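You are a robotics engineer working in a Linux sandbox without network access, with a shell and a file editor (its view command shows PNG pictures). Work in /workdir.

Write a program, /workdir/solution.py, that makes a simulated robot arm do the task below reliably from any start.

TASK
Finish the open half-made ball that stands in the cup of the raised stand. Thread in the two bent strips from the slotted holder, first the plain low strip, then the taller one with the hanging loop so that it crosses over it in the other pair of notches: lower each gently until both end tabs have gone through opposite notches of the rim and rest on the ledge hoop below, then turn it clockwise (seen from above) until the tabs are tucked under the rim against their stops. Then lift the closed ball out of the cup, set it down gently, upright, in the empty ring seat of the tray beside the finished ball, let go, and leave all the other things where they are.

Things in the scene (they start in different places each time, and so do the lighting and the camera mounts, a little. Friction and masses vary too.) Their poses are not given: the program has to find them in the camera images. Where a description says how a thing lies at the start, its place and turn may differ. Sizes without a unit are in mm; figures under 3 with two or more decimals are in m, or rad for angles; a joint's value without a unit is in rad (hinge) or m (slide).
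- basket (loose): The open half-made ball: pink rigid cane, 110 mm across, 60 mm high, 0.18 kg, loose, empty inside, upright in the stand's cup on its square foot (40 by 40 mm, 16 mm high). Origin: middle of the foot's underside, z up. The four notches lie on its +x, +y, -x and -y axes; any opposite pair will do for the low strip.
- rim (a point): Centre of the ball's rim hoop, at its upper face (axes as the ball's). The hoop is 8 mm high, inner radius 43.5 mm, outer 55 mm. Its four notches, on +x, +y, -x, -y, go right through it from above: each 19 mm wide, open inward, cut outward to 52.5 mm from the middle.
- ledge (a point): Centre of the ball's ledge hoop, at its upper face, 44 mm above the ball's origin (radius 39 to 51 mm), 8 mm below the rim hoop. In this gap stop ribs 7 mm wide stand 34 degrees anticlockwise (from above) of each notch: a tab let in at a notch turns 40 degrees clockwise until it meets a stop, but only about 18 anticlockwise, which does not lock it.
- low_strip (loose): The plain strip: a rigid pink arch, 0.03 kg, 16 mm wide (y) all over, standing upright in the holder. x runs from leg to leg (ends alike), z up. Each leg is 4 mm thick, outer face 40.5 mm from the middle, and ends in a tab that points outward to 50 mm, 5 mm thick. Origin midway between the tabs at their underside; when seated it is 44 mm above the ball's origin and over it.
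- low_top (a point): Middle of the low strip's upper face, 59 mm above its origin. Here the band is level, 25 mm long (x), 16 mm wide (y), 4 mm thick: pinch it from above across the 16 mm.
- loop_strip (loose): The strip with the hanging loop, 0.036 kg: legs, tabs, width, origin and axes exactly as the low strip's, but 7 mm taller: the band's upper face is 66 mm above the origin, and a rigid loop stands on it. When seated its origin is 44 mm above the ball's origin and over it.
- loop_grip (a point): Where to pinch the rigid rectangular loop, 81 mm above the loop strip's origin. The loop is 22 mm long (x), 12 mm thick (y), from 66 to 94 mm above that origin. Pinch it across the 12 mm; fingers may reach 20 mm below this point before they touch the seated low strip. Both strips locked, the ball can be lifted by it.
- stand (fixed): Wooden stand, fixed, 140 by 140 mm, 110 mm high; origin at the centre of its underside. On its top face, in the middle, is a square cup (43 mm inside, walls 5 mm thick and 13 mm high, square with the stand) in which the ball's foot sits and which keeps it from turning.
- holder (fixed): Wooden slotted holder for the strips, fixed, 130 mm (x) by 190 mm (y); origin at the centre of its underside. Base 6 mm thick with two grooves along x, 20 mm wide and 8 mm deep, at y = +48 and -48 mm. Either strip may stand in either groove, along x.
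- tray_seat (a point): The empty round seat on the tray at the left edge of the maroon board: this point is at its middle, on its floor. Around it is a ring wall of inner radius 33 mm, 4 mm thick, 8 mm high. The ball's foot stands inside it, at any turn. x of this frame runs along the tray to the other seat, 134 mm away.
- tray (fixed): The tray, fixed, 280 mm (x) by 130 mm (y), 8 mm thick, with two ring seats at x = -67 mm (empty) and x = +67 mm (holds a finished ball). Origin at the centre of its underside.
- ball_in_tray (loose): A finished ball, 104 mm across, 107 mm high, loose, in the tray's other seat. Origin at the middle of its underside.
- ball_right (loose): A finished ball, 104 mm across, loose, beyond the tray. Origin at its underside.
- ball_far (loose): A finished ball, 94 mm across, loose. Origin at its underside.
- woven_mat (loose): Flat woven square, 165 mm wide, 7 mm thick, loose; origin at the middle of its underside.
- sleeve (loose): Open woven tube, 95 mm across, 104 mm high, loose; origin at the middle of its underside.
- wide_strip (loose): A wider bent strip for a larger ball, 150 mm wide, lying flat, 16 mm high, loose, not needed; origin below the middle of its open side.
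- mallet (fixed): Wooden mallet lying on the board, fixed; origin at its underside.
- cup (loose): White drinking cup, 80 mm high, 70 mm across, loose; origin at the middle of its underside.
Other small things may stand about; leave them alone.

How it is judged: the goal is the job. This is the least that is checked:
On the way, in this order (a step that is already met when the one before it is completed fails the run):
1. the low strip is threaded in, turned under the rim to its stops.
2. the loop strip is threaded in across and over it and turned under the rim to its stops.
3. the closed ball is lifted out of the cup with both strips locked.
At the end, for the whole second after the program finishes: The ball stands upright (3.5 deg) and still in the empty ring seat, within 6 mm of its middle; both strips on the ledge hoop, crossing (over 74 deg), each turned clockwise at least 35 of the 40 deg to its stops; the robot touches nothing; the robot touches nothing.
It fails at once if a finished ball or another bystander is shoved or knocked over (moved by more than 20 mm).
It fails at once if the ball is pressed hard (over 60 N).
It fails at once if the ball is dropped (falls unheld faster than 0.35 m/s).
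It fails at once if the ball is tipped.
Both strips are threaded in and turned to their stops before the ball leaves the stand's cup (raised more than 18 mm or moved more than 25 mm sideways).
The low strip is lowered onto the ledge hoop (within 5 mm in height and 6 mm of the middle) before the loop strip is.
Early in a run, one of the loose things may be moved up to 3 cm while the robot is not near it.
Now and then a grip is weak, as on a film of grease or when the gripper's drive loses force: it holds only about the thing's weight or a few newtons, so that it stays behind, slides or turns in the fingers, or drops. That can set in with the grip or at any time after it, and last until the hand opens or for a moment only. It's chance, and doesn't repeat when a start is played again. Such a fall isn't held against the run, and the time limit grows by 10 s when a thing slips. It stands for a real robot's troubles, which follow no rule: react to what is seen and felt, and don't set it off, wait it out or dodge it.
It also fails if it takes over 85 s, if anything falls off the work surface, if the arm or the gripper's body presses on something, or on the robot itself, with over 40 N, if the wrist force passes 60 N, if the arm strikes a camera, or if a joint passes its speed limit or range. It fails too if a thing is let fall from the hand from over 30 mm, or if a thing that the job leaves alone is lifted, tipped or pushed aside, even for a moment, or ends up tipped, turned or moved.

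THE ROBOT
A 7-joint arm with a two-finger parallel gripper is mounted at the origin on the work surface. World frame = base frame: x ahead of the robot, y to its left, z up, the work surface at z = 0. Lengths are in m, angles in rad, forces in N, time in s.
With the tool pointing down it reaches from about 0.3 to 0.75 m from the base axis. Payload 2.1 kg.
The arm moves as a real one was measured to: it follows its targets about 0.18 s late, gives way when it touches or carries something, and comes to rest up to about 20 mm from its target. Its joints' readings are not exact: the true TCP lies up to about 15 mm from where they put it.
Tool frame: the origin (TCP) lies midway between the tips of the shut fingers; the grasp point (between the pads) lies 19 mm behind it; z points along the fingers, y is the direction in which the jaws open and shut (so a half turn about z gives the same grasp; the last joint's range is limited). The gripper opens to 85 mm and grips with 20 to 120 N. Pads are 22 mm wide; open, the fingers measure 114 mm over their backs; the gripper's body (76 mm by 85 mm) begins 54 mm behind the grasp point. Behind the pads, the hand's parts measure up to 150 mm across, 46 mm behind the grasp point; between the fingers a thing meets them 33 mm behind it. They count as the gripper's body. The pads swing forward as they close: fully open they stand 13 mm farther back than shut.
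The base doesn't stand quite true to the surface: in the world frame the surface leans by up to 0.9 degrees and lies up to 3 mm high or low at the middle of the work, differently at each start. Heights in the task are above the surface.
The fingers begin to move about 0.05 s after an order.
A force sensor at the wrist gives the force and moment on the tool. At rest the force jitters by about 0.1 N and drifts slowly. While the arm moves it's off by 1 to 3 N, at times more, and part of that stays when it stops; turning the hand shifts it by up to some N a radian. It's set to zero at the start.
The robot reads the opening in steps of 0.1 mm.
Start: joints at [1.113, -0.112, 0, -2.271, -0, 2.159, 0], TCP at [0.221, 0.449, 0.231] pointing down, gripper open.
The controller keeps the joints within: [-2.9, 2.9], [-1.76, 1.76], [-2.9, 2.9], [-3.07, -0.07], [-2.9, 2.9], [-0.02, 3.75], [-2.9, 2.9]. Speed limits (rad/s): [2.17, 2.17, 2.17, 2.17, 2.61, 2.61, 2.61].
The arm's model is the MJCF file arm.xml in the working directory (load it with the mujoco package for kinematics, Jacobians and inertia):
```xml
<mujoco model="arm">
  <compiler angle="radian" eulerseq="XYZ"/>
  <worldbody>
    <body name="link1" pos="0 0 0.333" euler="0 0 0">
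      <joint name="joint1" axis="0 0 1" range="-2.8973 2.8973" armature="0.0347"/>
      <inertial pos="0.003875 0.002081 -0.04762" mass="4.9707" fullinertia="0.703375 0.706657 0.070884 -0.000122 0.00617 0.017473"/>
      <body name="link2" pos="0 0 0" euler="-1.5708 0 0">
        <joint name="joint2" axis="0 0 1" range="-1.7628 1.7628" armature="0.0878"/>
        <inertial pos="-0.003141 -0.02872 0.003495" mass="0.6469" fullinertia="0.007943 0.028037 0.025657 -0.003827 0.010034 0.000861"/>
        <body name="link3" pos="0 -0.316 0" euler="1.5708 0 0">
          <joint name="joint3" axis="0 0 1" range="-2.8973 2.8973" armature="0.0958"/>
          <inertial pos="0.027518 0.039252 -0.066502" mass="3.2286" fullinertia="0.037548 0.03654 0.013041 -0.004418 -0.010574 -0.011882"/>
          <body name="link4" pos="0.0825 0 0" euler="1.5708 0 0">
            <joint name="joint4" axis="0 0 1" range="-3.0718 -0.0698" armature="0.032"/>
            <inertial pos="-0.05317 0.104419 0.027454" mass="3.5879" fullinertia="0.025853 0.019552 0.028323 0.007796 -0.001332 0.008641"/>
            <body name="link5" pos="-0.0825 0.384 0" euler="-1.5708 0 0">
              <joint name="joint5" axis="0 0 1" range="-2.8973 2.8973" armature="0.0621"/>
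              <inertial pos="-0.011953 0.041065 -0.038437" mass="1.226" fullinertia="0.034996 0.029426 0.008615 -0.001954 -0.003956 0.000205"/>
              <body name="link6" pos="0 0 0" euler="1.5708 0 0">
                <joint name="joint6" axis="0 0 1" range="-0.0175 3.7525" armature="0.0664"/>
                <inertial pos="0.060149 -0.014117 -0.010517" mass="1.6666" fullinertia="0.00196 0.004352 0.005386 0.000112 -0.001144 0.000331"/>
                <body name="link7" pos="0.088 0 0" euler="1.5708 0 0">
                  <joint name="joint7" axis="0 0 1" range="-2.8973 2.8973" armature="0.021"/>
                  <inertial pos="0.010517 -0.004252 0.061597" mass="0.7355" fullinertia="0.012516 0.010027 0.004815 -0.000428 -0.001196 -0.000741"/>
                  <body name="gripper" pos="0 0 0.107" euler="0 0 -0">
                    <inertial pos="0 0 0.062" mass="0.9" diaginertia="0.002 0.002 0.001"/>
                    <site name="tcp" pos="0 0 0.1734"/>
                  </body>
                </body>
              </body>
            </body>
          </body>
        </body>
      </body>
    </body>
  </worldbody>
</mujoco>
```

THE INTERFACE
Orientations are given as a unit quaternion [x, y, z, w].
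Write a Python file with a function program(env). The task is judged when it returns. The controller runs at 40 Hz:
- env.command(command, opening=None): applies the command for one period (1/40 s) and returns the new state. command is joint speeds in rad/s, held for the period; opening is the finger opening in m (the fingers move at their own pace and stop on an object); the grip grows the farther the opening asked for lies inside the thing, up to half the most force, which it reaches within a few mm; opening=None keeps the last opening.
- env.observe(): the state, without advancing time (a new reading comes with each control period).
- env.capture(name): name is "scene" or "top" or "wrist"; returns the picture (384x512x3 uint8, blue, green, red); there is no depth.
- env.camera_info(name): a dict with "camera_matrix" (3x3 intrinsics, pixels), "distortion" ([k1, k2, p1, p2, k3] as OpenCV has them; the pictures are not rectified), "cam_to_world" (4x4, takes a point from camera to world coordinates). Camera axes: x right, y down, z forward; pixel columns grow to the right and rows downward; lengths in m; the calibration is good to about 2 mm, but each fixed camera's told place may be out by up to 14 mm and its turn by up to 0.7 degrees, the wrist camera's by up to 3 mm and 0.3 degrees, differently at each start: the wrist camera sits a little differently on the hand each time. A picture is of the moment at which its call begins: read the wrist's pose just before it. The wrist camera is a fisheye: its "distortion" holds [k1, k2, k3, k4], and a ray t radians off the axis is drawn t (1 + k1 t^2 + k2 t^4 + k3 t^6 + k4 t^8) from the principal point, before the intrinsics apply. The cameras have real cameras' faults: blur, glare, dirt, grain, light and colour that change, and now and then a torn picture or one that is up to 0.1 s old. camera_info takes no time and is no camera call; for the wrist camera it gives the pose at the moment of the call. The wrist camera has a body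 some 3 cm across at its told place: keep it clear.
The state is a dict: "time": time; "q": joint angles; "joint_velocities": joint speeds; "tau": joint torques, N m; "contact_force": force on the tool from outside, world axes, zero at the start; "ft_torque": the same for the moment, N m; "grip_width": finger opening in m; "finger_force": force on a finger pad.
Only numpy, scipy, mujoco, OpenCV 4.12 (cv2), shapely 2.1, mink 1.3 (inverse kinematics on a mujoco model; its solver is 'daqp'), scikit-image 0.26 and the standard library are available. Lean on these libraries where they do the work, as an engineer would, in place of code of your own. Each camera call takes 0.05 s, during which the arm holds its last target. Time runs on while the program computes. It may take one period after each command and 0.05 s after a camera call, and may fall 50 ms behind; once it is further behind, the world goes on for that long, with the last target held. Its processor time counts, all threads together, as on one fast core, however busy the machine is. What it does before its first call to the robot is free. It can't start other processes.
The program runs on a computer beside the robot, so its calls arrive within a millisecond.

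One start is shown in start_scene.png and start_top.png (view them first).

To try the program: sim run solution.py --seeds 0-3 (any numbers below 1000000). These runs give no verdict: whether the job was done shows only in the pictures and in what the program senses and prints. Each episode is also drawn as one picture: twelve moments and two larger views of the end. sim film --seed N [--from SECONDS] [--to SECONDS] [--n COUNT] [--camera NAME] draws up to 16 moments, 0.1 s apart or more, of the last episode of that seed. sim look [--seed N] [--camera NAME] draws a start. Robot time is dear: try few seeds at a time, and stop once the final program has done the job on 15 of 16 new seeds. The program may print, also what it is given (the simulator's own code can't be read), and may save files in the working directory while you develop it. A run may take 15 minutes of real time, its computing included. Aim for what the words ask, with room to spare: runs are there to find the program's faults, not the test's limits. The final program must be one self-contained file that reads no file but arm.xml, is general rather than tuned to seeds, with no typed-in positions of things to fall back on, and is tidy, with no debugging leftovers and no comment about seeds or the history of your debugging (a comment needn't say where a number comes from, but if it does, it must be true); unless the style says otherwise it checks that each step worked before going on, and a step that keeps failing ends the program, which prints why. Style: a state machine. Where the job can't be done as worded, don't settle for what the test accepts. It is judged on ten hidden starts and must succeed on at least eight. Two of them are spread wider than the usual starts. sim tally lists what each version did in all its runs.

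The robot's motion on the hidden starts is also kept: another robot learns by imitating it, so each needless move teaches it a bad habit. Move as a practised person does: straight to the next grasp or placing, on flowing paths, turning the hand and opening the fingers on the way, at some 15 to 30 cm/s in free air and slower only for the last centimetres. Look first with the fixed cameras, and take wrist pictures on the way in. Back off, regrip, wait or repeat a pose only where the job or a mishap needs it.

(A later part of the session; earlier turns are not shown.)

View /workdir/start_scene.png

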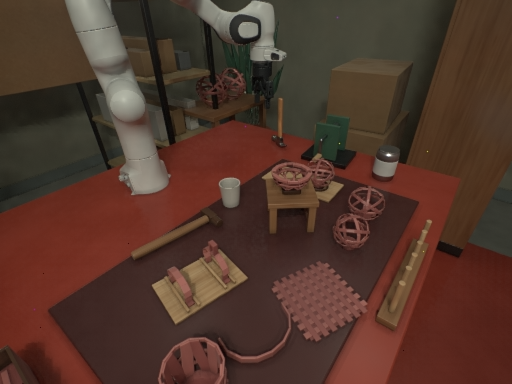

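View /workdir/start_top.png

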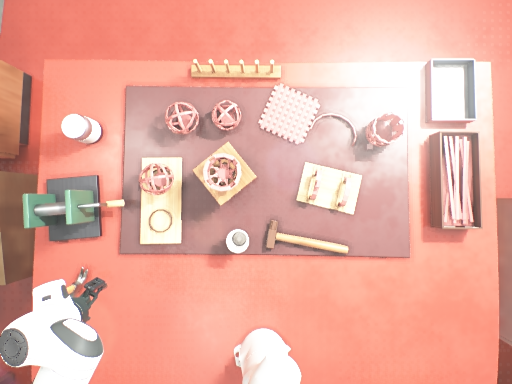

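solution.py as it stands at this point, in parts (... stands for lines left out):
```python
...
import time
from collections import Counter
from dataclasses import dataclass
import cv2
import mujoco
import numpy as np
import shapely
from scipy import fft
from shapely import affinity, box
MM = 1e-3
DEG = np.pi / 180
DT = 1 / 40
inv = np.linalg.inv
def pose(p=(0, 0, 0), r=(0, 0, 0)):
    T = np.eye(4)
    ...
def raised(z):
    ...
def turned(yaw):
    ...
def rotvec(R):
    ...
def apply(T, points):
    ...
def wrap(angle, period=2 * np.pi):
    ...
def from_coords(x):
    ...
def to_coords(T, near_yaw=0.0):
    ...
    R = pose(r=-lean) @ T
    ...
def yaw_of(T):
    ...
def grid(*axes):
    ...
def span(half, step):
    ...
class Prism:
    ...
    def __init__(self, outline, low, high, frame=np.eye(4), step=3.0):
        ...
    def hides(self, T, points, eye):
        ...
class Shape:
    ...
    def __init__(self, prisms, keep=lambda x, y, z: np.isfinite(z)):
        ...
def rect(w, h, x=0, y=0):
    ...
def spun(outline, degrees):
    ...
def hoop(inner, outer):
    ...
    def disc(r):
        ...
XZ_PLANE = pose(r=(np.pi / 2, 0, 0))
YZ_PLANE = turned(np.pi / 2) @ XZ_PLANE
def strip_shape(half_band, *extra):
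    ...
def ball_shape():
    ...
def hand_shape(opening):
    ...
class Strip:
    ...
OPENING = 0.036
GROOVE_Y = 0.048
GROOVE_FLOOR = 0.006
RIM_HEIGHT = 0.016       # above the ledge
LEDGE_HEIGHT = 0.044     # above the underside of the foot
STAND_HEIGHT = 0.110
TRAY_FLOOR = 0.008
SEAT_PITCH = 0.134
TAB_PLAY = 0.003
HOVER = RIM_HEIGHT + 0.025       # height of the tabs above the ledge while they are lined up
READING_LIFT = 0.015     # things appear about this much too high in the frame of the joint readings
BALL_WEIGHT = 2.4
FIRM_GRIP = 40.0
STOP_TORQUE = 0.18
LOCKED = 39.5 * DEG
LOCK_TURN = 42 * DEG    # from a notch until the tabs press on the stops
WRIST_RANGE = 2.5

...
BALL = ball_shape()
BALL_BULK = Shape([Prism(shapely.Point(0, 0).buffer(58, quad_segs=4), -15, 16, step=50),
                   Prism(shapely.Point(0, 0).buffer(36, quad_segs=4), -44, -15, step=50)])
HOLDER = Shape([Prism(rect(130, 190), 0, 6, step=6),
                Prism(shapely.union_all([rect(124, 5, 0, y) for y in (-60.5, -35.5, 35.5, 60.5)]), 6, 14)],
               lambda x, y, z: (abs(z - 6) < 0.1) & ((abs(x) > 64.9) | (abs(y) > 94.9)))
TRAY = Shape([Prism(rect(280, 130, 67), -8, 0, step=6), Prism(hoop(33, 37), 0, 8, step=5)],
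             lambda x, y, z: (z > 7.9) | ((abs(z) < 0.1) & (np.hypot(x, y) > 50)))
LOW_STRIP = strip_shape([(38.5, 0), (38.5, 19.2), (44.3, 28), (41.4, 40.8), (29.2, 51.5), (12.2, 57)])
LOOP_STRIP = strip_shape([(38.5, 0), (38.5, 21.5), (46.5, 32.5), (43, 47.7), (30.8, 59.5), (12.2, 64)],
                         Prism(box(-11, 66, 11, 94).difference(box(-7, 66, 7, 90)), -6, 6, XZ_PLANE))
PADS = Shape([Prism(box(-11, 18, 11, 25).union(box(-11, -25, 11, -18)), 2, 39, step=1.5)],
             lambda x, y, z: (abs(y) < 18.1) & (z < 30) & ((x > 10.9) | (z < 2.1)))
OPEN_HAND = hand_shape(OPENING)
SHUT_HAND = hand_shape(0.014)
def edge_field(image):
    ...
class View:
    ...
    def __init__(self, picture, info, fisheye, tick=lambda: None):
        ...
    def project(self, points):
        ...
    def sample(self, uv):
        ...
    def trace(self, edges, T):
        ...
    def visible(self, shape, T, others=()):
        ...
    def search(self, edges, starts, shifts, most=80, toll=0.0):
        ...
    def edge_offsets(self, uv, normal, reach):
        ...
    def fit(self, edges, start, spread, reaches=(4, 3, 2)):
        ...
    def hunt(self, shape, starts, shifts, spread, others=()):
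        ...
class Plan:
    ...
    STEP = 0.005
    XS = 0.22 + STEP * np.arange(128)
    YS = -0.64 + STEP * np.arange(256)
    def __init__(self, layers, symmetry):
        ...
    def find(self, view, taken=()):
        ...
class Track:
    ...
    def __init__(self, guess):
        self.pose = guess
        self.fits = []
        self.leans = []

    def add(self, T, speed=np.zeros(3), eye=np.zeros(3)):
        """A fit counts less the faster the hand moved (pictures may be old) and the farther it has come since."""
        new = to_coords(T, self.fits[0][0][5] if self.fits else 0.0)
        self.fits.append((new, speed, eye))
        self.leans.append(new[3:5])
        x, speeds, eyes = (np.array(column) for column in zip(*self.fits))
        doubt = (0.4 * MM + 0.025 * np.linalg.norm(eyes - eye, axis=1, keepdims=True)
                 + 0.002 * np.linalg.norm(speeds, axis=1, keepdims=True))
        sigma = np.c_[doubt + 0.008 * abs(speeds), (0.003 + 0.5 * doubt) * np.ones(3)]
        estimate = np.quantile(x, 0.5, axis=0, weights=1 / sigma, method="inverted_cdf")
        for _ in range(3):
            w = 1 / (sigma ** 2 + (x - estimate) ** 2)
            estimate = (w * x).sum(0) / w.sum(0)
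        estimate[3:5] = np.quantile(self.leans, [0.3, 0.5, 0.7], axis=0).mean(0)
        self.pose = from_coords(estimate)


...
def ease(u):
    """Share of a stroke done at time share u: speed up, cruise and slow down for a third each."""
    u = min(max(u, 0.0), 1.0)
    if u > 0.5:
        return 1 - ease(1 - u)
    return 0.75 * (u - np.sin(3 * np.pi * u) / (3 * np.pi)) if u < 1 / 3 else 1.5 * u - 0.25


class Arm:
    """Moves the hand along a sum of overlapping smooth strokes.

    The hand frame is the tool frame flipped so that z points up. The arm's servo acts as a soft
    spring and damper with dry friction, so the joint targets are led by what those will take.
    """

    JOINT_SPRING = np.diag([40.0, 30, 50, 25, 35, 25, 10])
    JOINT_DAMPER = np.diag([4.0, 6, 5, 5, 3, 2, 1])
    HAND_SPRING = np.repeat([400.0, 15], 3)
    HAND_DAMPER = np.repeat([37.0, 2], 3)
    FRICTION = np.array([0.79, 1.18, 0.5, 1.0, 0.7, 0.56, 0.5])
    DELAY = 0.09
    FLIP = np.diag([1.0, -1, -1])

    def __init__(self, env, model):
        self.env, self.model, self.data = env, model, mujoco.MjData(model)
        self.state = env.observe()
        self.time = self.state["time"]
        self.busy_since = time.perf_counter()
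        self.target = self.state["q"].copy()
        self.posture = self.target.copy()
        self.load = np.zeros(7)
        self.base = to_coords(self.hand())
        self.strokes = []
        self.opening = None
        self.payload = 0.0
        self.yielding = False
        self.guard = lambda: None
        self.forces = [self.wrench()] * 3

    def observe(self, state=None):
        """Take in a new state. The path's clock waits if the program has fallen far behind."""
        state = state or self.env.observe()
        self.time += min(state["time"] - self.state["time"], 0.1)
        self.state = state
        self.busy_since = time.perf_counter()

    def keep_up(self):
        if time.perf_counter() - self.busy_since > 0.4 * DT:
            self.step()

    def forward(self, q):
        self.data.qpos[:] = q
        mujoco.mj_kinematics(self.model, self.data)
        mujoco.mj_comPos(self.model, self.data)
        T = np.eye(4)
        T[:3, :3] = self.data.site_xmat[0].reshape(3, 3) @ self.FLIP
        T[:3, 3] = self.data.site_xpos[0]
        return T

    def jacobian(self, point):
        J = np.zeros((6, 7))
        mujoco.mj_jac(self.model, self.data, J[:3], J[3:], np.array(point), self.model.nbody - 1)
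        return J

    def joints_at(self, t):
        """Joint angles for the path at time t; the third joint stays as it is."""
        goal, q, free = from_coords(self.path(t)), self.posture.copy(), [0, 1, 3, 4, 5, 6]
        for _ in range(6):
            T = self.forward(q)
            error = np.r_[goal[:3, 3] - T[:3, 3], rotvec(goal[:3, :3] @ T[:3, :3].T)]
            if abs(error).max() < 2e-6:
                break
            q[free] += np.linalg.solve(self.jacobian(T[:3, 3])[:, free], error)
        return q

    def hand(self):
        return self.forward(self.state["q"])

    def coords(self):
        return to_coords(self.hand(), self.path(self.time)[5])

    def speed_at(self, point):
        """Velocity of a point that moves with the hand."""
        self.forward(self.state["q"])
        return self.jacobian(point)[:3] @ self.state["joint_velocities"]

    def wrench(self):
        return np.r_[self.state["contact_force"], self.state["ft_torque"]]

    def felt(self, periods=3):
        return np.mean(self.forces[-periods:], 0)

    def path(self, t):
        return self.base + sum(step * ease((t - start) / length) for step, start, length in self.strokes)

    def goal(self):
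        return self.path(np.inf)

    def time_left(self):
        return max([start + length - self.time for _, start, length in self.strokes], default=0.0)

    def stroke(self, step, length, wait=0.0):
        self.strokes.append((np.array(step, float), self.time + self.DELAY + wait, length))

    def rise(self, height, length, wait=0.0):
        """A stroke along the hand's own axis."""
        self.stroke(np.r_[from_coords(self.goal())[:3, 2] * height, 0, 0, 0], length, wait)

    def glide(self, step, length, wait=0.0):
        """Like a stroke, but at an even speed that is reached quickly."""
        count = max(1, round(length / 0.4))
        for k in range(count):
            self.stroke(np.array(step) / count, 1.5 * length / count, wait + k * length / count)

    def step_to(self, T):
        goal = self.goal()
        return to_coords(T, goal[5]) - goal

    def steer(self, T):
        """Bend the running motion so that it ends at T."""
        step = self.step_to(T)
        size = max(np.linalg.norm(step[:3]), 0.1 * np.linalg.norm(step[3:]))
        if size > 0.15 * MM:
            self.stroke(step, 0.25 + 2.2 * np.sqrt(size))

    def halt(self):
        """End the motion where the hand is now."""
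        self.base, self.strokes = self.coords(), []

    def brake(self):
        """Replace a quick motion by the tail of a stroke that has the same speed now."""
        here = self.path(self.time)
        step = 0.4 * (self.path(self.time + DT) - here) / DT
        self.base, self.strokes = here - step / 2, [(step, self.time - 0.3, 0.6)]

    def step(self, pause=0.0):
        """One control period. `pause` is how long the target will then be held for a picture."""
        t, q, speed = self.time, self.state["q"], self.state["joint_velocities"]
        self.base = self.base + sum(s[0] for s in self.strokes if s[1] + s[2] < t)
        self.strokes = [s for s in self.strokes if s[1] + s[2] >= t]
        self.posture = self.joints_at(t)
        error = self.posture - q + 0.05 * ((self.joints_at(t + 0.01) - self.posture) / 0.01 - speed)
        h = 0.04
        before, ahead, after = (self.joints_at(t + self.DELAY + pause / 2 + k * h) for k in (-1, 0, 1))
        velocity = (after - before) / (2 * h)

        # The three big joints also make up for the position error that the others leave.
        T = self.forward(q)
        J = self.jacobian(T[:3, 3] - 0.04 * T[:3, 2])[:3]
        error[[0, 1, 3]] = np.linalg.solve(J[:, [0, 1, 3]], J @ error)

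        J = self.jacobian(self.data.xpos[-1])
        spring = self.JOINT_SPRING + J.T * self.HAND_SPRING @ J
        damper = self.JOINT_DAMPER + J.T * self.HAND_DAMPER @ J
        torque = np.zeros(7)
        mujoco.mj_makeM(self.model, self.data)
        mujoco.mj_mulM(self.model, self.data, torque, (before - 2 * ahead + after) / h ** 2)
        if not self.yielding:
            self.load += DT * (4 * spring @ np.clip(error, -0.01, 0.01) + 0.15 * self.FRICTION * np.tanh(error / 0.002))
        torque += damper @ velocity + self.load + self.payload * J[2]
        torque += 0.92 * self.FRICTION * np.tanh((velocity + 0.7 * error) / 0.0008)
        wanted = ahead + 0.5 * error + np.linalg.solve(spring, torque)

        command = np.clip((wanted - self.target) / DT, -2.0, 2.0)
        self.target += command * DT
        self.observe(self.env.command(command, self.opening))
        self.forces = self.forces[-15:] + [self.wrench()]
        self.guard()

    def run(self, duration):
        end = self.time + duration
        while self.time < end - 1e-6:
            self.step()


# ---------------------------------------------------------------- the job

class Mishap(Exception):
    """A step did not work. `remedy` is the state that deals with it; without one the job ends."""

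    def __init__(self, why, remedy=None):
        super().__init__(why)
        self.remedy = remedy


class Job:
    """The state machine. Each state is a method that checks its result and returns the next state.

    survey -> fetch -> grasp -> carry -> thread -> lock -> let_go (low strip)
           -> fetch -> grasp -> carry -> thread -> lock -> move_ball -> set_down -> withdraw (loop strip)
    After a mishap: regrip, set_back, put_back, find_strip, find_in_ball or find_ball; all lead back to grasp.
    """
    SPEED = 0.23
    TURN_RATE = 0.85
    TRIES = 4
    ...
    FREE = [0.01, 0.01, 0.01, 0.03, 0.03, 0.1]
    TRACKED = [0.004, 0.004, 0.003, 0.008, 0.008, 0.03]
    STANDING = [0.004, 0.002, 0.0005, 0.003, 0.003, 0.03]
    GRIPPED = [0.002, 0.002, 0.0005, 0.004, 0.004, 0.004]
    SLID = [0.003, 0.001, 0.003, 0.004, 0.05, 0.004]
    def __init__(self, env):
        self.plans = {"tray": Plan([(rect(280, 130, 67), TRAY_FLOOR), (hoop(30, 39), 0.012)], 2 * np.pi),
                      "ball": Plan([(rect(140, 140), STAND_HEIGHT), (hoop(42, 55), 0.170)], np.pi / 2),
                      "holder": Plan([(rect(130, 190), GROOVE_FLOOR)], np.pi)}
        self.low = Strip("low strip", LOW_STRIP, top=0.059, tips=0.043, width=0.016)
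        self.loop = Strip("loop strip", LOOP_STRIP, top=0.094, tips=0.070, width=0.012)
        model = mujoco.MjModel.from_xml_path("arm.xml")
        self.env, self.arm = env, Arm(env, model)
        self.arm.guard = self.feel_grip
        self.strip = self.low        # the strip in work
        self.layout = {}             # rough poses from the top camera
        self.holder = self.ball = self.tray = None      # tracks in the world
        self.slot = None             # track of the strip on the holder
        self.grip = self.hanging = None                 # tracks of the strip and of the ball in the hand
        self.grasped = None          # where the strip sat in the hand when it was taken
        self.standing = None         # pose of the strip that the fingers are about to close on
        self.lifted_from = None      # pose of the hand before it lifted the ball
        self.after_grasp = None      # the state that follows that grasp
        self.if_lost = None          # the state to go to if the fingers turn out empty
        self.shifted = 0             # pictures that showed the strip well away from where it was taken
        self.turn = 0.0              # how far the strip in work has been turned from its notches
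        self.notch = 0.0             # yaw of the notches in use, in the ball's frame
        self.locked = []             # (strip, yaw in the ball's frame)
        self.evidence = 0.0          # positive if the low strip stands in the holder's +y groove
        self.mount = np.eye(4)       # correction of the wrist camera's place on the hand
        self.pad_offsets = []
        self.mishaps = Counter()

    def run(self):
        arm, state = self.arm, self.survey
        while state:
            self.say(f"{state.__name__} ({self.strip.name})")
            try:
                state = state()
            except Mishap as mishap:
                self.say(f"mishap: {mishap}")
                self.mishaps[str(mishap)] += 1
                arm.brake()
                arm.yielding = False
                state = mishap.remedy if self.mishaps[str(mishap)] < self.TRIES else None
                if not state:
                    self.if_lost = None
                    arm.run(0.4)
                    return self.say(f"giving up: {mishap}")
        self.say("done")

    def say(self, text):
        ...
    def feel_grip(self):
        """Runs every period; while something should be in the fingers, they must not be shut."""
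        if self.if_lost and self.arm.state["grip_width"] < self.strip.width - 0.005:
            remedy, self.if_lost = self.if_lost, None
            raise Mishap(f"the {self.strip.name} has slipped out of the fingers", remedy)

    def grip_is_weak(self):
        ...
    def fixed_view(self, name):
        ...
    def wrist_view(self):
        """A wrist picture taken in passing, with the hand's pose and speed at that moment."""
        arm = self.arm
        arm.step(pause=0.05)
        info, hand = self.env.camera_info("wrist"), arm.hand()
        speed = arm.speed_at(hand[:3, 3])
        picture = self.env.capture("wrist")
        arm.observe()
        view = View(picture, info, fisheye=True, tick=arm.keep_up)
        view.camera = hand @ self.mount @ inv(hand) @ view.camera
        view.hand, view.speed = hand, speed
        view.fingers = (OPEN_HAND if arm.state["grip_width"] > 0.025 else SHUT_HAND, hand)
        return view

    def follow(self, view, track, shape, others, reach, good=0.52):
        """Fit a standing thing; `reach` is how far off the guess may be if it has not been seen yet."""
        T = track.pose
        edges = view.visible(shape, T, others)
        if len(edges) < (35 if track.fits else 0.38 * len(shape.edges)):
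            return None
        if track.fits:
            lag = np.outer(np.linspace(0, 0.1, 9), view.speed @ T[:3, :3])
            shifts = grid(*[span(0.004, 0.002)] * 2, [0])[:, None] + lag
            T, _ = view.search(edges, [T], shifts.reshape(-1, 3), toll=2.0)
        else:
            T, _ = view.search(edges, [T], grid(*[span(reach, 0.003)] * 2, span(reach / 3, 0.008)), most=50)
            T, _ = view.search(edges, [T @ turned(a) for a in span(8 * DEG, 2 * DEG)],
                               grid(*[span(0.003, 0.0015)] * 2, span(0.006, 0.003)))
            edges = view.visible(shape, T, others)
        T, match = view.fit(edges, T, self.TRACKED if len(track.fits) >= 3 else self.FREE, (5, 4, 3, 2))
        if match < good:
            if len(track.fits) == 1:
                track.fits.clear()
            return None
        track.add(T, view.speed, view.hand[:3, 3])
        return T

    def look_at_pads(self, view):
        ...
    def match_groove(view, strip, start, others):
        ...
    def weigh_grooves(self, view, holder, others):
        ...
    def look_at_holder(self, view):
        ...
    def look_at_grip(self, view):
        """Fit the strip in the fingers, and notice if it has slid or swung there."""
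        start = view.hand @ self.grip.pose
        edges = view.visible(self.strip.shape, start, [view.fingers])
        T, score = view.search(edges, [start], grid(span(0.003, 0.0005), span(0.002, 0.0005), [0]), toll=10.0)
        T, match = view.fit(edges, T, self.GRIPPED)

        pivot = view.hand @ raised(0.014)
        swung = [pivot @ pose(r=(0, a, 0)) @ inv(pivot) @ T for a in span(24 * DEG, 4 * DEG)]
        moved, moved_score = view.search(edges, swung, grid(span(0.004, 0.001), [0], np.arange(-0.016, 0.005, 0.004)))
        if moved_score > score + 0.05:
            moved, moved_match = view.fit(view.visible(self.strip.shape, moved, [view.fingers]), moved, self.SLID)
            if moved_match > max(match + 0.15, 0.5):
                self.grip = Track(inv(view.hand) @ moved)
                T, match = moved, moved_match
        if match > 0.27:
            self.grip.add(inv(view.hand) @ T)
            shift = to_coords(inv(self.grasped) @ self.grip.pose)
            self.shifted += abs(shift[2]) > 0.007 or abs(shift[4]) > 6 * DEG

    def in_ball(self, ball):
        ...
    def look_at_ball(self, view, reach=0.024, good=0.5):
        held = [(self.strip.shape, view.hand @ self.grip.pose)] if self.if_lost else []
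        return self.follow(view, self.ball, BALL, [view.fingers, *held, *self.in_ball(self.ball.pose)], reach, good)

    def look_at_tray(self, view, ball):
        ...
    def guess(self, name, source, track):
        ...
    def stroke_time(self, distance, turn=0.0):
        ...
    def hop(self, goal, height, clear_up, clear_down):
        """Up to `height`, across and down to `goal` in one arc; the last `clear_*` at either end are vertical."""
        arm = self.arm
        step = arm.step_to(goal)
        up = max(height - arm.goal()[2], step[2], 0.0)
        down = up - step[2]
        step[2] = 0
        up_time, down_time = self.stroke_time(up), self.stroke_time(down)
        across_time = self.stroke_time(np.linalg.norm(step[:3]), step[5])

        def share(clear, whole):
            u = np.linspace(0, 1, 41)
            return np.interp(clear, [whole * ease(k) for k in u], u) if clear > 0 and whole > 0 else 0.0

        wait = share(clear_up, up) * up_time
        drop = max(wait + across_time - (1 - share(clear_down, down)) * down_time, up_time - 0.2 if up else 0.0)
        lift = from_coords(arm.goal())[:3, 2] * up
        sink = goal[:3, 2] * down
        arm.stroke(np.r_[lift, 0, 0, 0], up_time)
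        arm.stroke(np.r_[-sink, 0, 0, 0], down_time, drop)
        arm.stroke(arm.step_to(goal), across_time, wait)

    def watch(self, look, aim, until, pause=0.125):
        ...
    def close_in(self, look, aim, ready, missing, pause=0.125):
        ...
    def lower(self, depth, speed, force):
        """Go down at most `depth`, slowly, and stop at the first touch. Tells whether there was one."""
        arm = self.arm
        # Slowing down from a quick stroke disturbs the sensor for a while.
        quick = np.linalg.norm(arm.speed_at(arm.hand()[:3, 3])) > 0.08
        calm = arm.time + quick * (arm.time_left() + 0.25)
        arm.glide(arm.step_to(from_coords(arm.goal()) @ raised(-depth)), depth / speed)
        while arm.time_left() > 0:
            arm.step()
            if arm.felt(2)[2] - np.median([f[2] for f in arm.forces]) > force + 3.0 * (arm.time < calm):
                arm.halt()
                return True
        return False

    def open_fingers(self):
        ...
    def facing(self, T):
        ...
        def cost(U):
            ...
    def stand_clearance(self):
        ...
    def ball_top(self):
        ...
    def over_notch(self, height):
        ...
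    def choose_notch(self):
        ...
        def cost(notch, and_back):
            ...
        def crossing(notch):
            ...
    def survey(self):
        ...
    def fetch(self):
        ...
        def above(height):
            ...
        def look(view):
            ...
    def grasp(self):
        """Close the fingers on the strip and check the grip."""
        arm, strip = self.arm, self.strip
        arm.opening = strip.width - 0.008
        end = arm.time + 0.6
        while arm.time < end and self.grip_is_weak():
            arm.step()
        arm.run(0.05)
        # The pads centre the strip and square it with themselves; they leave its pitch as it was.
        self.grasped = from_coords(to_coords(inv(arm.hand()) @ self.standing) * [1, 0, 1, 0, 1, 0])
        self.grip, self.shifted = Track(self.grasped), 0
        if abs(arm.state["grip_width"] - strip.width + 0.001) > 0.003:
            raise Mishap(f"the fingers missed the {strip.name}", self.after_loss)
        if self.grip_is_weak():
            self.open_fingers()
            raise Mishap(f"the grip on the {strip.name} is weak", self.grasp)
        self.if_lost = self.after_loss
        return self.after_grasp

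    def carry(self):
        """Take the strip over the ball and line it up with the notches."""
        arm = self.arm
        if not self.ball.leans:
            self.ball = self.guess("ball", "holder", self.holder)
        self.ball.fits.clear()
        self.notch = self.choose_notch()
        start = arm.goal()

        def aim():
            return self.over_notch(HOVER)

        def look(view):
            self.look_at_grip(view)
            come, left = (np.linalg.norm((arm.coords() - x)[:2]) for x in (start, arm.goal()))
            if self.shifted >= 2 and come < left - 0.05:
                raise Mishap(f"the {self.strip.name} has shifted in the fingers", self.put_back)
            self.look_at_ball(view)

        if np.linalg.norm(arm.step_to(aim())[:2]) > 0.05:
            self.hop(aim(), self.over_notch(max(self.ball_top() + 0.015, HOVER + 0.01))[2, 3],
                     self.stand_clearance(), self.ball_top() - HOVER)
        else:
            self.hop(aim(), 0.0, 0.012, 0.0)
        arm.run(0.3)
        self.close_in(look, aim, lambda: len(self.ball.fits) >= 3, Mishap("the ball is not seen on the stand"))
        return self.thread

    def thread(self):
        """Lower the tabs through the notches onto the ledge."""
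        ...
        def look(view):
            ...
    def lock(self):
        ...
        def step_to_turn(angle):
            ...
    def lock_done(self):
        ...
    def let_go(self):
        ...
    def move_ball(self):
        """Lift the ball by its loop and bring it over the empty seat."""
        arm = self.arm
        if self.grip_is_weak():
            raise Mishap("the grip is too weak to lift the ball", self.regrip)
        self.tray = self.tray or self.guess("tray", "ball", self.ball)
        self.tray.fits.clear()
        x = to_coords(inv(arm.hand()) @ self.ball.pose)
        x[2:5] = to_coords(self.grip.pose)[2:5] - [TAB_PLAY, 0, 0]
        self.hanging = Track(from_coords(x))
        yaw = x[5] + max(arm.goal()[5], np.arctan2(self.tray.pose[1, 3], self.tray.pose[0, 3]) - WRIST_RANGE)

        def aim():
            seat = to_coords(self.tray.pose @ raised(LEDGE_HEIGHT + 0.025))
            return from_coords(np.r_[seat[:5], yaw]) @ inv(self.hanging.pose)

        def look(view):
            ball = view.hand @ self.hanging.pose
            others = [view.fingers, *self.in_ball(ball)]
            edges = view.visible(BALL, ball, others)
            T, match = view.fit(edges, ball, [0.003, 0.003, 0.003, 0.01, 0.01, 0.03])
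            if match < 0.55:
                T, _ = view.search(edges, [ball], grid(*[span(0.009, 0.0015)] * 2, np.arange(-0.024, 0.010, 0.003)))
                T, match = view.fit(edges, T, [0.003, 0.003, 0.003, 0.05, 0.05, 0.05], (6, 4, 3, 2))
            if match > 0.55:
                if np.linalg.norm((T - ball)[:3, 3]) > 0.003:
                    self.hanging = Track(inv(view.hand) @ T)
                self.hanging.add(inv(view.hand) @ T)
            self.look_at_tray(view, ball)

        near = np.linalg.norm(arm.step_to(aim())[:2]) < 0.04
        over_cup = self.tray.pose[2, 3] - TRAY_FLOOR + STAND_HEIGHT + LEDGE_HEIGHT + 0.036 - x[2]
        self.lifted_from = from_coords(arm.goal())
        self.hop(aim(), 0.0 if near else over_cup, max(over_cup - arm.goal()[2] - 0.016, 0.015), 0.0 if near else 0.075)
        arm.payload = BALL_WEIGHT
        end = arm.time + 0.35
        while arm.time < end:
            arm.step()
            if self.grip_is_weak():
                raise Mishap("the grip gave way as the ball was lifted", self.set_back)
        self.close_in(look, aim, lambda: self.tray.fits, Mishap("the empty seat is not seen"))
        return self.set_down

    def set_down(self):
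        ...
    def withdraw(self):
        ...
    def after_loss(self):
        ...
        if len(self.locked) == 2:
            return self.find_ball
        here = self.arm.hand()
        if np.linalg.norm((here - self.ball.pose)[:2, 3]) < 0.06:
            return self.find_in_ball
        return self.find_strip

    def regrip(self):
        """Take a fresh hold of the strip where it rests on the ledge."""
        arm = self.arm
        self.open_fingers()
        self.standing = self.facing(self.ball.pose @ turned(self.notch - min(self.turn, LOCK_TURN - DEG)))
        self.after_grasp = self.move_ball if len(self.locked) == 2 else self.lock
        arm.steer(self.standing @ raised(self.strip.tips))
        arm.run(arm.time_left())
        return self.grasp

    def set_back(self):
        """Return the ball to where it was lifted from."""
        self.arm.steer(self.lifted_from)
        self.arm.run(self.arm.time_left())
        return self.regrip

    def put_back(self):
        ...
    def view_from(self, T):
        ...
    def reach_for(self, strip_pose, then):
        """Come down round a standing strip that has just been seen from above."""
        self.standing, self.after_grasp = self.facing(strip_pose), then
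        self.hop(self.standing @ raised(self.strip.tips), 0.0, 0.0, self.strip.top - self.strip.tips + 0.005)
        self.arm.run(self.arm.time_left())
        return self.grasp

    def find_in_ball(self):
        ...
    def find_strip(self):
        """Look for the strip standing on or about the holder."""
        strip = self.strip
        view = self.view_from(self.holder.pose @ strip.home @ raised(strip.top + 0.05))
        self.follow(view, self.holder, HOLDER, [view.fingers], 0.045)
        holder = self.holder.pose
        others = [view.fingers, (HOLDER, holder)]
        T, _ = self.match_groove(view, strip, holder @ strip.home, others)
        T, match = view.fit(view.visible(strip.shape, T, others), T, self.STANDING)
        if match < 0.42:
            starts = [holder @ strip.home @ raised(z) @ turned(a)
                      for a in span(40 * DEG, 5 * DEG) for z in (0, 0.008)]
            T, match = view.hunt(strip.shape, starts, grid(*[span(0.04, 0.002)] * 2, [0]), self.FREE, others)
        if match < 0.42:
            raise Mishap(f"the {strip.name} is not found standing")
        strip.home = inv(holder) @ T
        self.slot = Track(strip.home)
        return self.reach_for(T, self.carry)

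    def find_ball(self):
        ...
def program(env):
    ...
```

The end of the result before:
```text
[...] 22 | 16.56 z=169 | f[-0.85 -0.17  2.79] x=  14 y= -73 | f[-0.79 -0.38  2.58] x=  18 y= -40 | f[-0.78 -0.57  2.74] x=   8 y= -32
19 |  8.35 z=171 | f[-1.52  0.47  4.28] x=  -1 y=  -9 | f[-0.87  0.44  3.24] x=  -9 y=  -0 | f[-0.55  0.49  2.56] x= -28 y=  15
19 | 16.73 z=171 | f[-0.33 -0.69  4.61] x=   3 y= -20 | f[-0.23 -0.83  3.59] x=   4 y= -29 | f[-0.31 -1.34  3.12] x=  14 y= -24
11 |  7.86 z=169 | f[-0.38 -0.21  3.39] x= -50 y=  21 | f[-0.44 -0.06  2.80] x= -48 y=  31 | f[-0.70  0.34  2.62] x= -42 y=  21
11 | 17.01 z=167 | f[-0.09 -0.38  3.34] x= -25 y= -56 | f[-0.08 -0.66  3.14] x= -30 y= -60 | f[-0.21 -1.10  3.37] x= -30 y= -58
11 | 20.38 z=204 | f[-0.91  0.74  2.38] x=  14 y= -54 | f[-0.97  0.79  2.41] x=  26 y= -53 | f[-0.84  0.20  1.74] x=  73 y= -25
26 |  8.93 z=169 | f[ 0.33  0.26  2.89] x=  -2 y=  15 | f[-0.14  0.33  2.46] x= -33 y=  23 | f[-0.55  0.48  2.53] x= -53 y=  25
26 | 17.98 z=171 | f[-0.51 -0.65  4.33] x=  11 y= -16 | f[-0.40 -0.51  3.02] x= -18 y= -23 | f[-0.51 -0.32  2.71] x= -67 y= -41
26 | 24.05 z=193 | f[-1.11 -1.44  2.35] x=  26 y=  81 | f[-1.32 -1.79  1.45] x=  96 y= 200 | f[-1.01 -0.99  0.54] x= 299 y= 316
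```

```bash
cd /workdir && python dev/show.py 27 p 20.6 23.9; python dev/show.py 27 s 20.9 21.6 1 | cut -c1-50; python - <<'E'
import sys;sys.path.insert(0,'.')
from solution import *
import pickle
R=pickle.load(open('data/run_27.pkl','rb'))
for k,who,e,s,T,m,cam in R['fits']:
    t=R['pics'][k][1]['time']
    if 20<t<22 and who=='follow': print(t,(s[:3,3]*1e3).round(1),(T[:3,3]*1e3).round(1),m)
E
```

View /workdir/m.png

```text
20.97 [532.7 245.7 288.1 -85.8] [-0.3 -0.6 -0.1  0
20.99 [532.4 251.1 288.2 -85.9] [-0.3 -0.3 -0.2  0
21.02 [532.1 256.1 288.2 -85.8] [-0.4 -0.1 -0.2  0
21.04 [531.9 260.4 287.9 -85.8] [-0.4  0.2 -0.2  0
21.07 [531.7 264.2 287.2 -85.8] [-0.4  0.4 -0.   0
21.09 [531.4 267.2 285.7 -85.8] [-0.5  0.6  0.2  0
21.17 [530.8 272.8 276.5 -85.8] [-0.3  1.2  1.   0
21.19 [530.9 273.8 271.8 -85.8] [-0.1  1.3  1.2  0
21.22 [530.9 274.3 266.7 -85.8] [ 0.   1.4  1.4  0
21.24 [531.  274.4 261.3 -85.8] [ 0.2  1.4  1.6 -0
21.27 [531.2 274.5 255.7 -85.8] [ 0.4  1.4  1.6 -0
21.29 [531.5 274.4 250.  -85.8] [ 0.7  1.4  1.5 -0
21.37 [532.5 274.8 232.5 -85.8] [ 1.7  1.3  0.8  0
21.39 [532.8 275.3 226.6 -85.8] [ 2.1  1.3  0.3  0
21.42 [533.  275.8 220.8 -85.7] [ 2.2  1.1 -0.   0
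21.44 [533.1 276.4 215.1 -85.7] [ 2.2  0.9 -0.3  0
21.47 [533.  276.9 209.6 -85.7] [ 2.1  0.7 -0.5  0
21.49 [532.9 277.4 204.1 -85.7] [ 1.9  0.5 -0.7  0
21.52 [532.7 277.9 198.7 -85.8] [ 1.7  0.2 -0.7  0
21.54 [532.6 278.2 193.6 -85.8] [ 1.4  0.1 -0.6  0
21.57 [532.4 278.5 188.8 -85.8] [ 1.1 -0.  -0.5  0
21.59 [532.3 278.8 184.6 -85.8] [ 0.9 -0.  -0.5  0
20.4917 [531.5 268.8  34.2] [533.7 270.   28. ] 0.7961720824241638
20.6917 [534.6 270.8  28. ] [533.9 271.2  29.5] 0.8064358830451965
20.8917 [535.  271.7  29.4] [533.9 272.4  26.7] 0.8539666533470154
21.0917 [534.2 282.4  22.5] [533.9 283.   26.4] 0.9793258309364319
21.2917 [534.7 278.   26.8] [535.4 277.1  28.8] 0.7778140306472778
```

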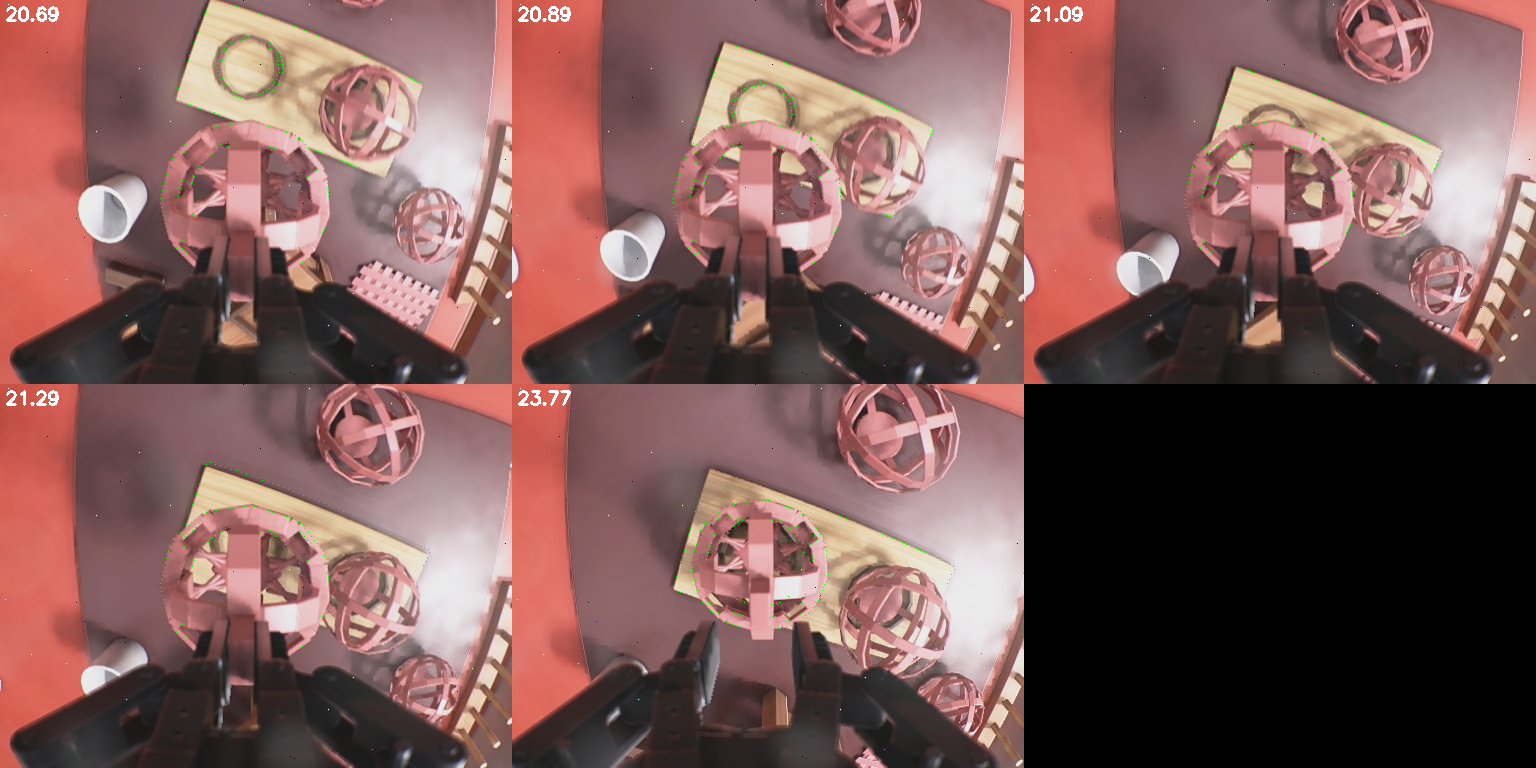

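```bash
cd /workdir && cp solution.py dev/v14.py && cat > dev/an7.py <<'E'
import sys;sys.path.insert(0,'.')
from solution import *
import pickle
np.set_printoptions(precision=1,suppress=True,linewidth=220,floatmode='fixed',sign=' ')
M=mujoco.MjModel.from_xml_path('arm.xml')
def pool(F,ks,pw):
    x=np.array([f[0] for f in F]);sp=np.array([f[1] for f in F]);ey=np.array([f[2] for f in F])
    d=.4*MM+.025*np.linalg.norm(ey-ey[-1],axis=1,keepdims=True)+.002*np.linalg.norm(sp,axis=1,keepdims=True);s=d+ks*abs(sp)
    e=np.quantile(x,.5,axis=0,weights=s**-pw,method='inverted_cdf')
    for _ in range(3): w=1/(s**2+(x-e)**2);e=(w*x).sum(0)/w.sum(0)
    return e
out=[]
for sd in range(29):
    R=pickle.load(open(f'data/run_{sd}.pkl','rb'));S=R['steps']
    class E:
        def observe(s):return S[0][0]
    A=Arm(E(),M);t=np.array([s[0]['time'] for s in S]);P=np.array([A.forward(s[0]['q'])[:3,3] for s in S]);at=lambda u:np.array([np.interp(u,t,P[:,i]) for i in range(3)])
    F=[(R['pics'][k][1]['time'],T[:3,3]) for k,who,e,s,T,m,cam in R['fits'] if who=='follow' and m>.52 and T[2,3]<.045 and R['pics'][k][1]['time']>17 and T[1,3]>.1]
    if len(F)<3: continue
    truth=F[-1][1];G=[(x,(at(u)-at(u-.1))/.1,at(u)) for u,x in F if u<F[-1][0]-1 and u>F[-1][0]-5]
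    if not G: continue
    r=[np.linalg.norm((pool(G,*v)-truth)[:2])*1e3 for v in((.008,1),(.008,.5),(.02,.5),(.02,0))];out.append(r)
    print(sd,np.array(r),np.array([np.linalg.norm((g[0]-truth)[:2])*1e3 for g in G]))
print(np.mean(out,0)*10)
# empty groove test
for sd in (24,28):
    R=pickle.load(open(f'data/run_{sd}.pkl','rb'))
    for k,who,e,s,T,m,cam in R['fits']:
        if who in('find_strip','look_at_holder'):
            n,st,info,im=R['pics'][k];v=View(im,info,True);v.camera=cam;sh=LOOP_STRIP if e[:,2].max()>.06 else LOW_STRIP
            ed=v.visible(sh,T,[(OPEN_HAND,A.forward(st['q']))]);c=ed[abs(ed[:,1,1])>.9]
            print(sd,who,f"{st['time']:.1f} m={m:.2f} cross n={len(c)} {v.fit(c,T,[1e-5]*6,(2,))[1]:.2f} search {v.search(ed,[T],np.zeros((1,3)),most=300)[1]:.2f} {v.search(c,[T],np.zeros((1,3)),most=300)[1]:.2f}")
E
python dev/an7.py
```

```text
0 [ 0.3  0.3  0.3  0.3] [ 6.1  5.8  5.5  3.8  0.7  0.5  0.5  0.2]
1 [ 4.6  4.6  4.6  4.6] [ 4.6]
4 [ 6.2  6.2  6.4  6.4] [ 7.2  5.4]
6 [ 7.8  7.8  7.8  7.8] [ 7.8]
9 [ 0.7  0.7  0.7  0.7] [ 2.5  2.4  2.1  0.8  0.5  0.6]
10 [ 0.4  0.4  0.4  0.4] [ 3.6  2.7  1.7  1.2  1.1  0.8  0.2]
11 [ 0.8  0.9  0.9  0.9] [ 3.6  2.2  2.2  4.0  1.0  0.4]
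12 [ 0.8  0.8  0.8  0.8] [ 3.9  2.6  1.8  0.8  1.1  0.7]
13 [ 0.6  0.6  0.6  0.6] [ 6.0  4.7  3.7  2.7  1.7  1.7  0.1  0.6]
14 [ 0.9  1.0  1.0  1.0] [ 8.3  7.6  7.4  6.4  5.2  3.8  2.4  5.6  2.1  0.9]
15 [ 0.8  0.8  0.7  0.7] [ 9.1  7.6  5.2  4.5  2.9  1.7  1.6  1.2  0.4]
16 [ 0.8  0.8  0.9  0.9] [ 3.5  2.1  1.4  1.3  1.3  0.6]
17 [ 1.0  1.0  1.0  1.0] [ 6.1  4.8  3.5  2.9  1.6  1.5  1.5  0.5]
18 [ 1.0  1.0  1.0  1.0] [ 2.9  2.3  1.3  1.4  1.3  0.9]
19 [ 1.1  1.1  1.0  1.0] [ 5.2  4.3  2.4  1.8  1.4  1.4  0.8]
20 [ 0.9  0.9  1.0  1.0] [ 9.2  8.9  6.4  4.8  3.3  7.6  1.7  1.3  0.6]
21 [ 0.9  0.9  0.9  0.9] [ 5.4  4.9  3.5  2.8  1.7  1.2  1.3  0.7]
22 [ 0.7  0.7  0.7  0.7] [ 3.9  2.8  2.1  1.6  1.5  1.2  0.5]
23 [ 1.0  1.0  1.0  1.0] [ 4.1  2.5  1.1  1.1  0.9]
24 [ 0.7  0.7  0.7  0.7] [ 5.0  3.6  1.6  1.1  0.8  0.5]
25 [ 0.7  0.7  0.7  0.7] [ 2.7  0.7  0.6  0.7  0.7]
26 [ 1.0  1.0  1.0  1.0] [ 4.6  4.0  2.8  2.1  1.2  0.9  0.8]
27 [ 5.4  5.4  5.5  5.5] [  2.1   1.3   1.2  11.1   5.8]
[ 17.1  17.1  17.2  17.2]
24 look_at_holder 2.2 m=0.50 cross n=35 0.55 search 0.45 0.38
24 look_at_holder 2.5 m=0.48 cross n=52 0.49 search 0.39 0.29
24 look_at_holder 2.7 m=0.34 cross n=37 0.29 search 0.19 0.04
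24 look_at_holder 3.0 m=0.58 cross n=37 0.21 search 0.43 0.04
24 look_at_holder 3.3 m=0.55 cross n=41 0.47 search 0.41 0.21
24 look_at_holder 3.5 m=0.54 cross n=40 0.42 search 0.44 0.24
24 look_at_holder 3.6 m=0.49 cross n=40 0.30 search 0.41 0.23
24 look_at_holder 3.9 m=0.57 cross n=40 0.50 search 0.43 0.33
24 look_at_holder 4.0 m=0.53 cross n=40 0.40 search 0.44 0.33
24 find_strip 6.5 m=0.60 cross n=40 0.49 search 0.48 0.33
24 look_at_holder 13.8 m=0.56 cross n=22 0.31 search 0.19 0.08
24 look_at_holder 14.1 m=0.49 cross n=48 0.41 search 0.31 0.12
24 look_at_holder 14.3 m=0.43 cross n=70 0.48 search 0.29 0.26
24 look_at_holder 14.6 m=0.45 cross n=61 0.48 search 0.30 0.20
24 look_at_holder 14.9 m=0.44 cross n=53 0.48 search 0.29 0.26
24 look_at_holder 15.2 m=0.57 cross n=46 0.46 search 0.48 0.27
24 look_at_holder 15.3 m=0.57 cross n=43 0.52 search 0.49 0.40
24 look_at_holder 15.5 m=0.57 cross n=43 0.56 search 0.51 0.44
24 look_at_holder 15.7 m=0.70 cross n=45 0.48 search 0.57 0.48
28 look_at_holder 2.5 m=0.55 cross n=59 0.33 search 0.42 0.15
28 look_at_holder 2.8 m=0.37 cross n=54 0.30 search 0.31 0.19
28 look_at_holder 3.0 m=0.53 cross n=46 0.34 search 0.38 0.23
28 look_at_holder 3.3 m=0.39 cross n=44 0.30 search 0.30 0.12
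28 look_at_holder 3.6 m=0.46 cross n=40 0.38 search 0.39 0.25
28 look_at_holder 3.8 m=0.52 cross n=40 0.31 search 0.46 0.27
28 look_at_holder 4.0 m=0.55 cross n=40 0.37 search 0.47 0.26
28 look_at_holder 12.3 m=0.59 cross n=27 0.50 search 0.43 0.25
28 look_at_holder 12.6 m=0.56 cross n=49 0.37 search 0.43 0.21
28 look_at_holder 12.9 m=0.51 cross n=59 0.37 search 0.39 0.18
28 look_at_holder 13.2 m=0.61 cross n=48 0.33 search 0.45 0.14
28 look_at_holder 13.4 m=0.51 cross n=45 0.21 search 0.42 0.16
28 look_at_holder 13.6 m=0.59 cross n=43 0.30 search 0.52 0.21
28 look_at_holder 13.8 m=0.52 cross n=43 0.28 search 0.51 0.21
28 look_at_holder 14.0 m=0.47 cross n=45 0.27 search 0.49 0.15
28 find_strip 16.5 m=0.55 cross n=43 0.28 search 0.35 0.06
28 find_strip 19.5 m=0.51 cross n=43 0.29 search 0.28 -0.00
28 find_strip 22.5 m=0.52 cross n=43 0.29 search 0.30 -0.02
28 find_strip 25.5 m=0.51 cross n=43 0.31 search 0.30 -0.01
```

```bash
cd /workdir && cat > dev/edit.py <<'E'
s=open('solution.py').read()
def R(a,b):
    global s
    assert s.count(a)==1,(s.count(a),a)
    s=s.replace(a,b)
R('''HOVER = RIM_HEIGHT + 0.025       # height of the tabs above the ledge while they are lined up
READING_LIFT = 0.015     # things appear about this much too high in the frame of the joint readings
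''','''HOVER = RIM_HEIGHT + 0.025       # heights of the tabs above the ledge: while they are lined up,
MOUTH = RIM_HEIGHT + 0.006       # and from where they are lowered by feel
READING_LIFT = 0.015     # things appear about this much too high in the frame of the joint readings
SENSOR_HEIGHT = 0.1734   # above the fingertips
''')
R('''        self.pose = guess
        self.fits = []''','''        self.guess = self.pose = guess
        self.fits = []''')
R("weights=1 / sigma, method","weights=sigma ** -0.5, method")
R('''    def speed_at(self, point):
        """Velocity of a point that moves with the hand."""
        self.forward(self.state["q"])
        return self.jacobian(point)[:3] @ self.state["joint_velocities"]
''','''    def speed(self):
        """The hand's mean velocity along its path over the last tenth of a second."""
        return (self.path(self.time) - self.path(self.time - 0.1))[:3] / 0.1
''')
R('''        info, hand = self.env.camera_info("wrist"), arm.hand()
        speed = arm.speed_at(hand[:3, 3])
''','''        info, hand, speed = self.env.camera_info("wrist"), arm.hand(), arm.speed()
''')
R('''        quick = np.linalg.norm(arm.speed_at(arm.hand()[:3, 3])) > 0.08
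''','''        quick = np.linalg.norm(arm.speed()) > 0.08
''')
R('''        while self.time < end - 1e-6:
            self.step()
''','''        while self.time < end - 1e-6:
            self.step()

    def arrive(self):
        """Finish the motion, and give the hand a moment to catch up if it lags."""
        self.run(self.time_left())
        end = self.time + 0.8
        while self.time < end and np.linalg.norm((self.goal() - self.coords())[:3]) > 0.0015:
            self.step()
''')
R('''            shifts = grid(*[span(0.004, 0.002)] * 2, [0])[:, None] + lag
            T, _ = view.search(edges, [T], shifts.reshape(-1, 3), toll=2.0)
''','''            shifts = grid(*[span(0.006, 0.002)] * 2, [0])[:, None] + lag
            T, _ = view.search(edges, [T], shifts.reshape(-1, 3), toll=2.0)
''')
R('''        track.add(T, view.speed, view.hand[:3, 3])
        return T
''','''        # An old picture shows the thing too far ahead.
        pace = np.linalg.norm(view.speed)
        if len(track.fits) >= 2 and pace > 0.05 and (T - track.pose)[:3, 3] @ view.speed / pace > 0.006:
            return None
        track.add(T, view.speed, view.hand[:3, 3])
        return T
''')
R('''        start = view.hand @ self.grip.pose
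        edges''','''        start = view.hand @ self.grip.guess
        edges''')
R('''        """Runs every period; while something should be in the fingers, they must not be shut."""
        if self.if_lost and self.arm.state["grip_width"] < self.strip.width - 0.005:
            remedy, self.if_lost = self.if_lost, None
            raise Mishap(f"the {self.strip.name} has slipped out of the fingers", remedy)
''','''        """Runs every period. Shut fingers have lost the strip; a weak grip makes older sightings of it stale."""
        if self.holding and self.grip_is_weak():
            del self.grip.fits[:-2]
        if self.holding and self.arm.state["grip_width"] < self.strip.width - 0.005:
            self.holding = False
            raise Mishap(f"the {self.strip.name} has slipped out of the fingers", self.after_loss)
''')
R("        self.if_lost = None          # the state to go to if the fingers turn out empty\n","        self.holding = False\n        self.touch = np.zeros(6)     # force and moment that ended the last lowering\n")
R("                    self.if_lost = None\n","                    self.holding = False\n")
R("if self.if_lost else []","if self.holding else []")
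R("        self.if_lost = None\n        self.arm.opening","        self.holding = False\n        self.arm.opening")
R("        self.if_lost = self.after_loss\n","        self.holding = True\n")
R('''            if arm.felt(2)[2] - np.median([f[2] for f in arm.forces]) > force + 3.0 * (arm.time < calm):
''','''            self.touch = arm.felt(2) - np.median(arm.forces, 0)
            if self.touch[2] > force + 3.0 * (arm.time < calm):
''')
R('''Mishap("the ball is not seen on the stand"))
        return self.thread
''','''Mishap("the ball is not seen on the stand"))
        arm.rise(MOUTH - HOVER, 0.8)
        self.watch(look, lambda: self.over_notch(MOUTH), 0.35, 0.075)
        return self.thread
''')
R('''        arm = self.arm
        mouth = RIM_HEIGHT + 0.006

        def look(view):
            self.look_at_grip(view)
            self.look_at_ball(view)

        arm.rise(mouth - HOVER, 0.8)
        self.watch(look, lambda: self.over_notch(mouth), 0.35, 0.075)
        touched = self.lower(mouth + 0.006, 0.025, 1.8)
        self.turn = 0.0
        if touched and (inv(self.ball.pose) @ arm.hand() @ self.grip.pose)[2, 3] > 0.009:
            why = f"the {self.strip.name} caught on the rim"
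            raise Mishap(why, self.put_back if self.mishaps[why] == 1 else self.carry)
''','''        def height(hand):
            return (inv(self.ball.pose) @ hand @ self.grip.pose)[2, 3]

        touched = self.lower(height(from_coords(self.arm.goal())) + 0.006, 0.025, 1.8)
        self.turn = 0.0
        if touched and height(self.arm.hand()) > 0.009:
            why = f"the {self.strip.name} caught on the rim"
            raise Mishap(why, self.put_back if self.mishaps[why] == 2 else self.ease_in)
''')
R("    TRIES = 4\n","    TRIES = 6\n")
R('''    def regrip(self):
''','''    def ease_in(self):
        """Lift the strip off the rim and move it a little away from the tab that was felt to touch."""
        arm = self.arm
        force, moment = self.touch.reshape(2, 3) @ arm.hand()[:3, :3]
        moment -= np.cross(self.grip.pose[:3, 3] - [0, 0, SENSOR_HEIGHT], force)
        shift = 0.002 * np.sign(-moment[1])
        self.grip = Track(pose((shift, 0, 0)) @ self.grip.pose)
        arm.stroke(arm.step_to(from_coords(arm.goal()) @ pose((-shift, 0, 0.003))), 0.3)
        arm.run(0.45)
        return self.thread

    def regrip(self):
''')
R('''        arm.steer(self.standing @ raised(self.strip.tips))
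        arm.run(arm.time_left())
''','''        arm.steer(self.standing @ raised(self.strip.tips))
        arm.arrive()
''')
R('''        """Return the ball to where it was lifted from."""
        self.arm.steer(self.lifted_from)
        self.arm.run(self.arm.time_left())
''','''        """Lower the ball again to where it was lifted from."""
        self.arm.run(self.arm.time_left())
        self.lower(max(self.arm.goal()[2] - self.lifted_from, MM), 0.03, 1.8)
''')
R("        self.lifted_from = from_coords(arm.goal())\n","        self.lifted_from = arm.goal()[2]\n")
R("# pose of the hand before it lifted","# height of the hand before it lifted")
R('''self.strip.top - self.strip.tips + 0.005)
        self.arm.run(self.arm.time_left())
''','''self.strip.top - self.strip.tips + 0.005)
        self.arm.arrive()
''')
R('''        T, _ = self.match_groove(view, strip, holder @ strip.home, others)
        T, match = view.fit(view.visible(strip.shape, T, others), T, self.STANDING)
        if match < 0.42:
''','''
        def is_there(T, match):
            """An empty groove's rails look like the strip's sides, so its cross edges must show too."""
            edges = view.visible(strip.shape, T, others)
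            return match > 0.42 and view.search(edges[abs(edges[:, 1, 1]) > 0.9], [T], np.zeros((1, 3)))[1] > 0.1

        T, _ = self.match_groove(view, strip, holder @ strip.home, others)
        T, match = view.fit(view.visible(strip.shape, T, others), T, self.STANDING)
        if not is_there(T, match):
''')
R('''        if match < 0.42:
            raise Mishap(f"the {strip.name} is not found standing")''','''        if not is_there(T, match):
            raise Mishap(f"the {strip.name} is not found standing")''')
R("    After a mishap: regrip, set_back, put_back, find_strip, find_in_ball or find_ball; all lead back to grasp.\n","    After a mishap: ease_in leads back to thread; after_loss, regrip, set_back, put_back, find_strip,\n    find_in_ball and find_ball lead back to grasp.\n")
open('solution.py','w').write(s)
E
python dev/edit.py && python -c "import solution" && grep -n "if_lost\|speed_at" solution.py; python -m pyflakes solution.py 2>/dev/null; awk 'length>120' solution.py
```

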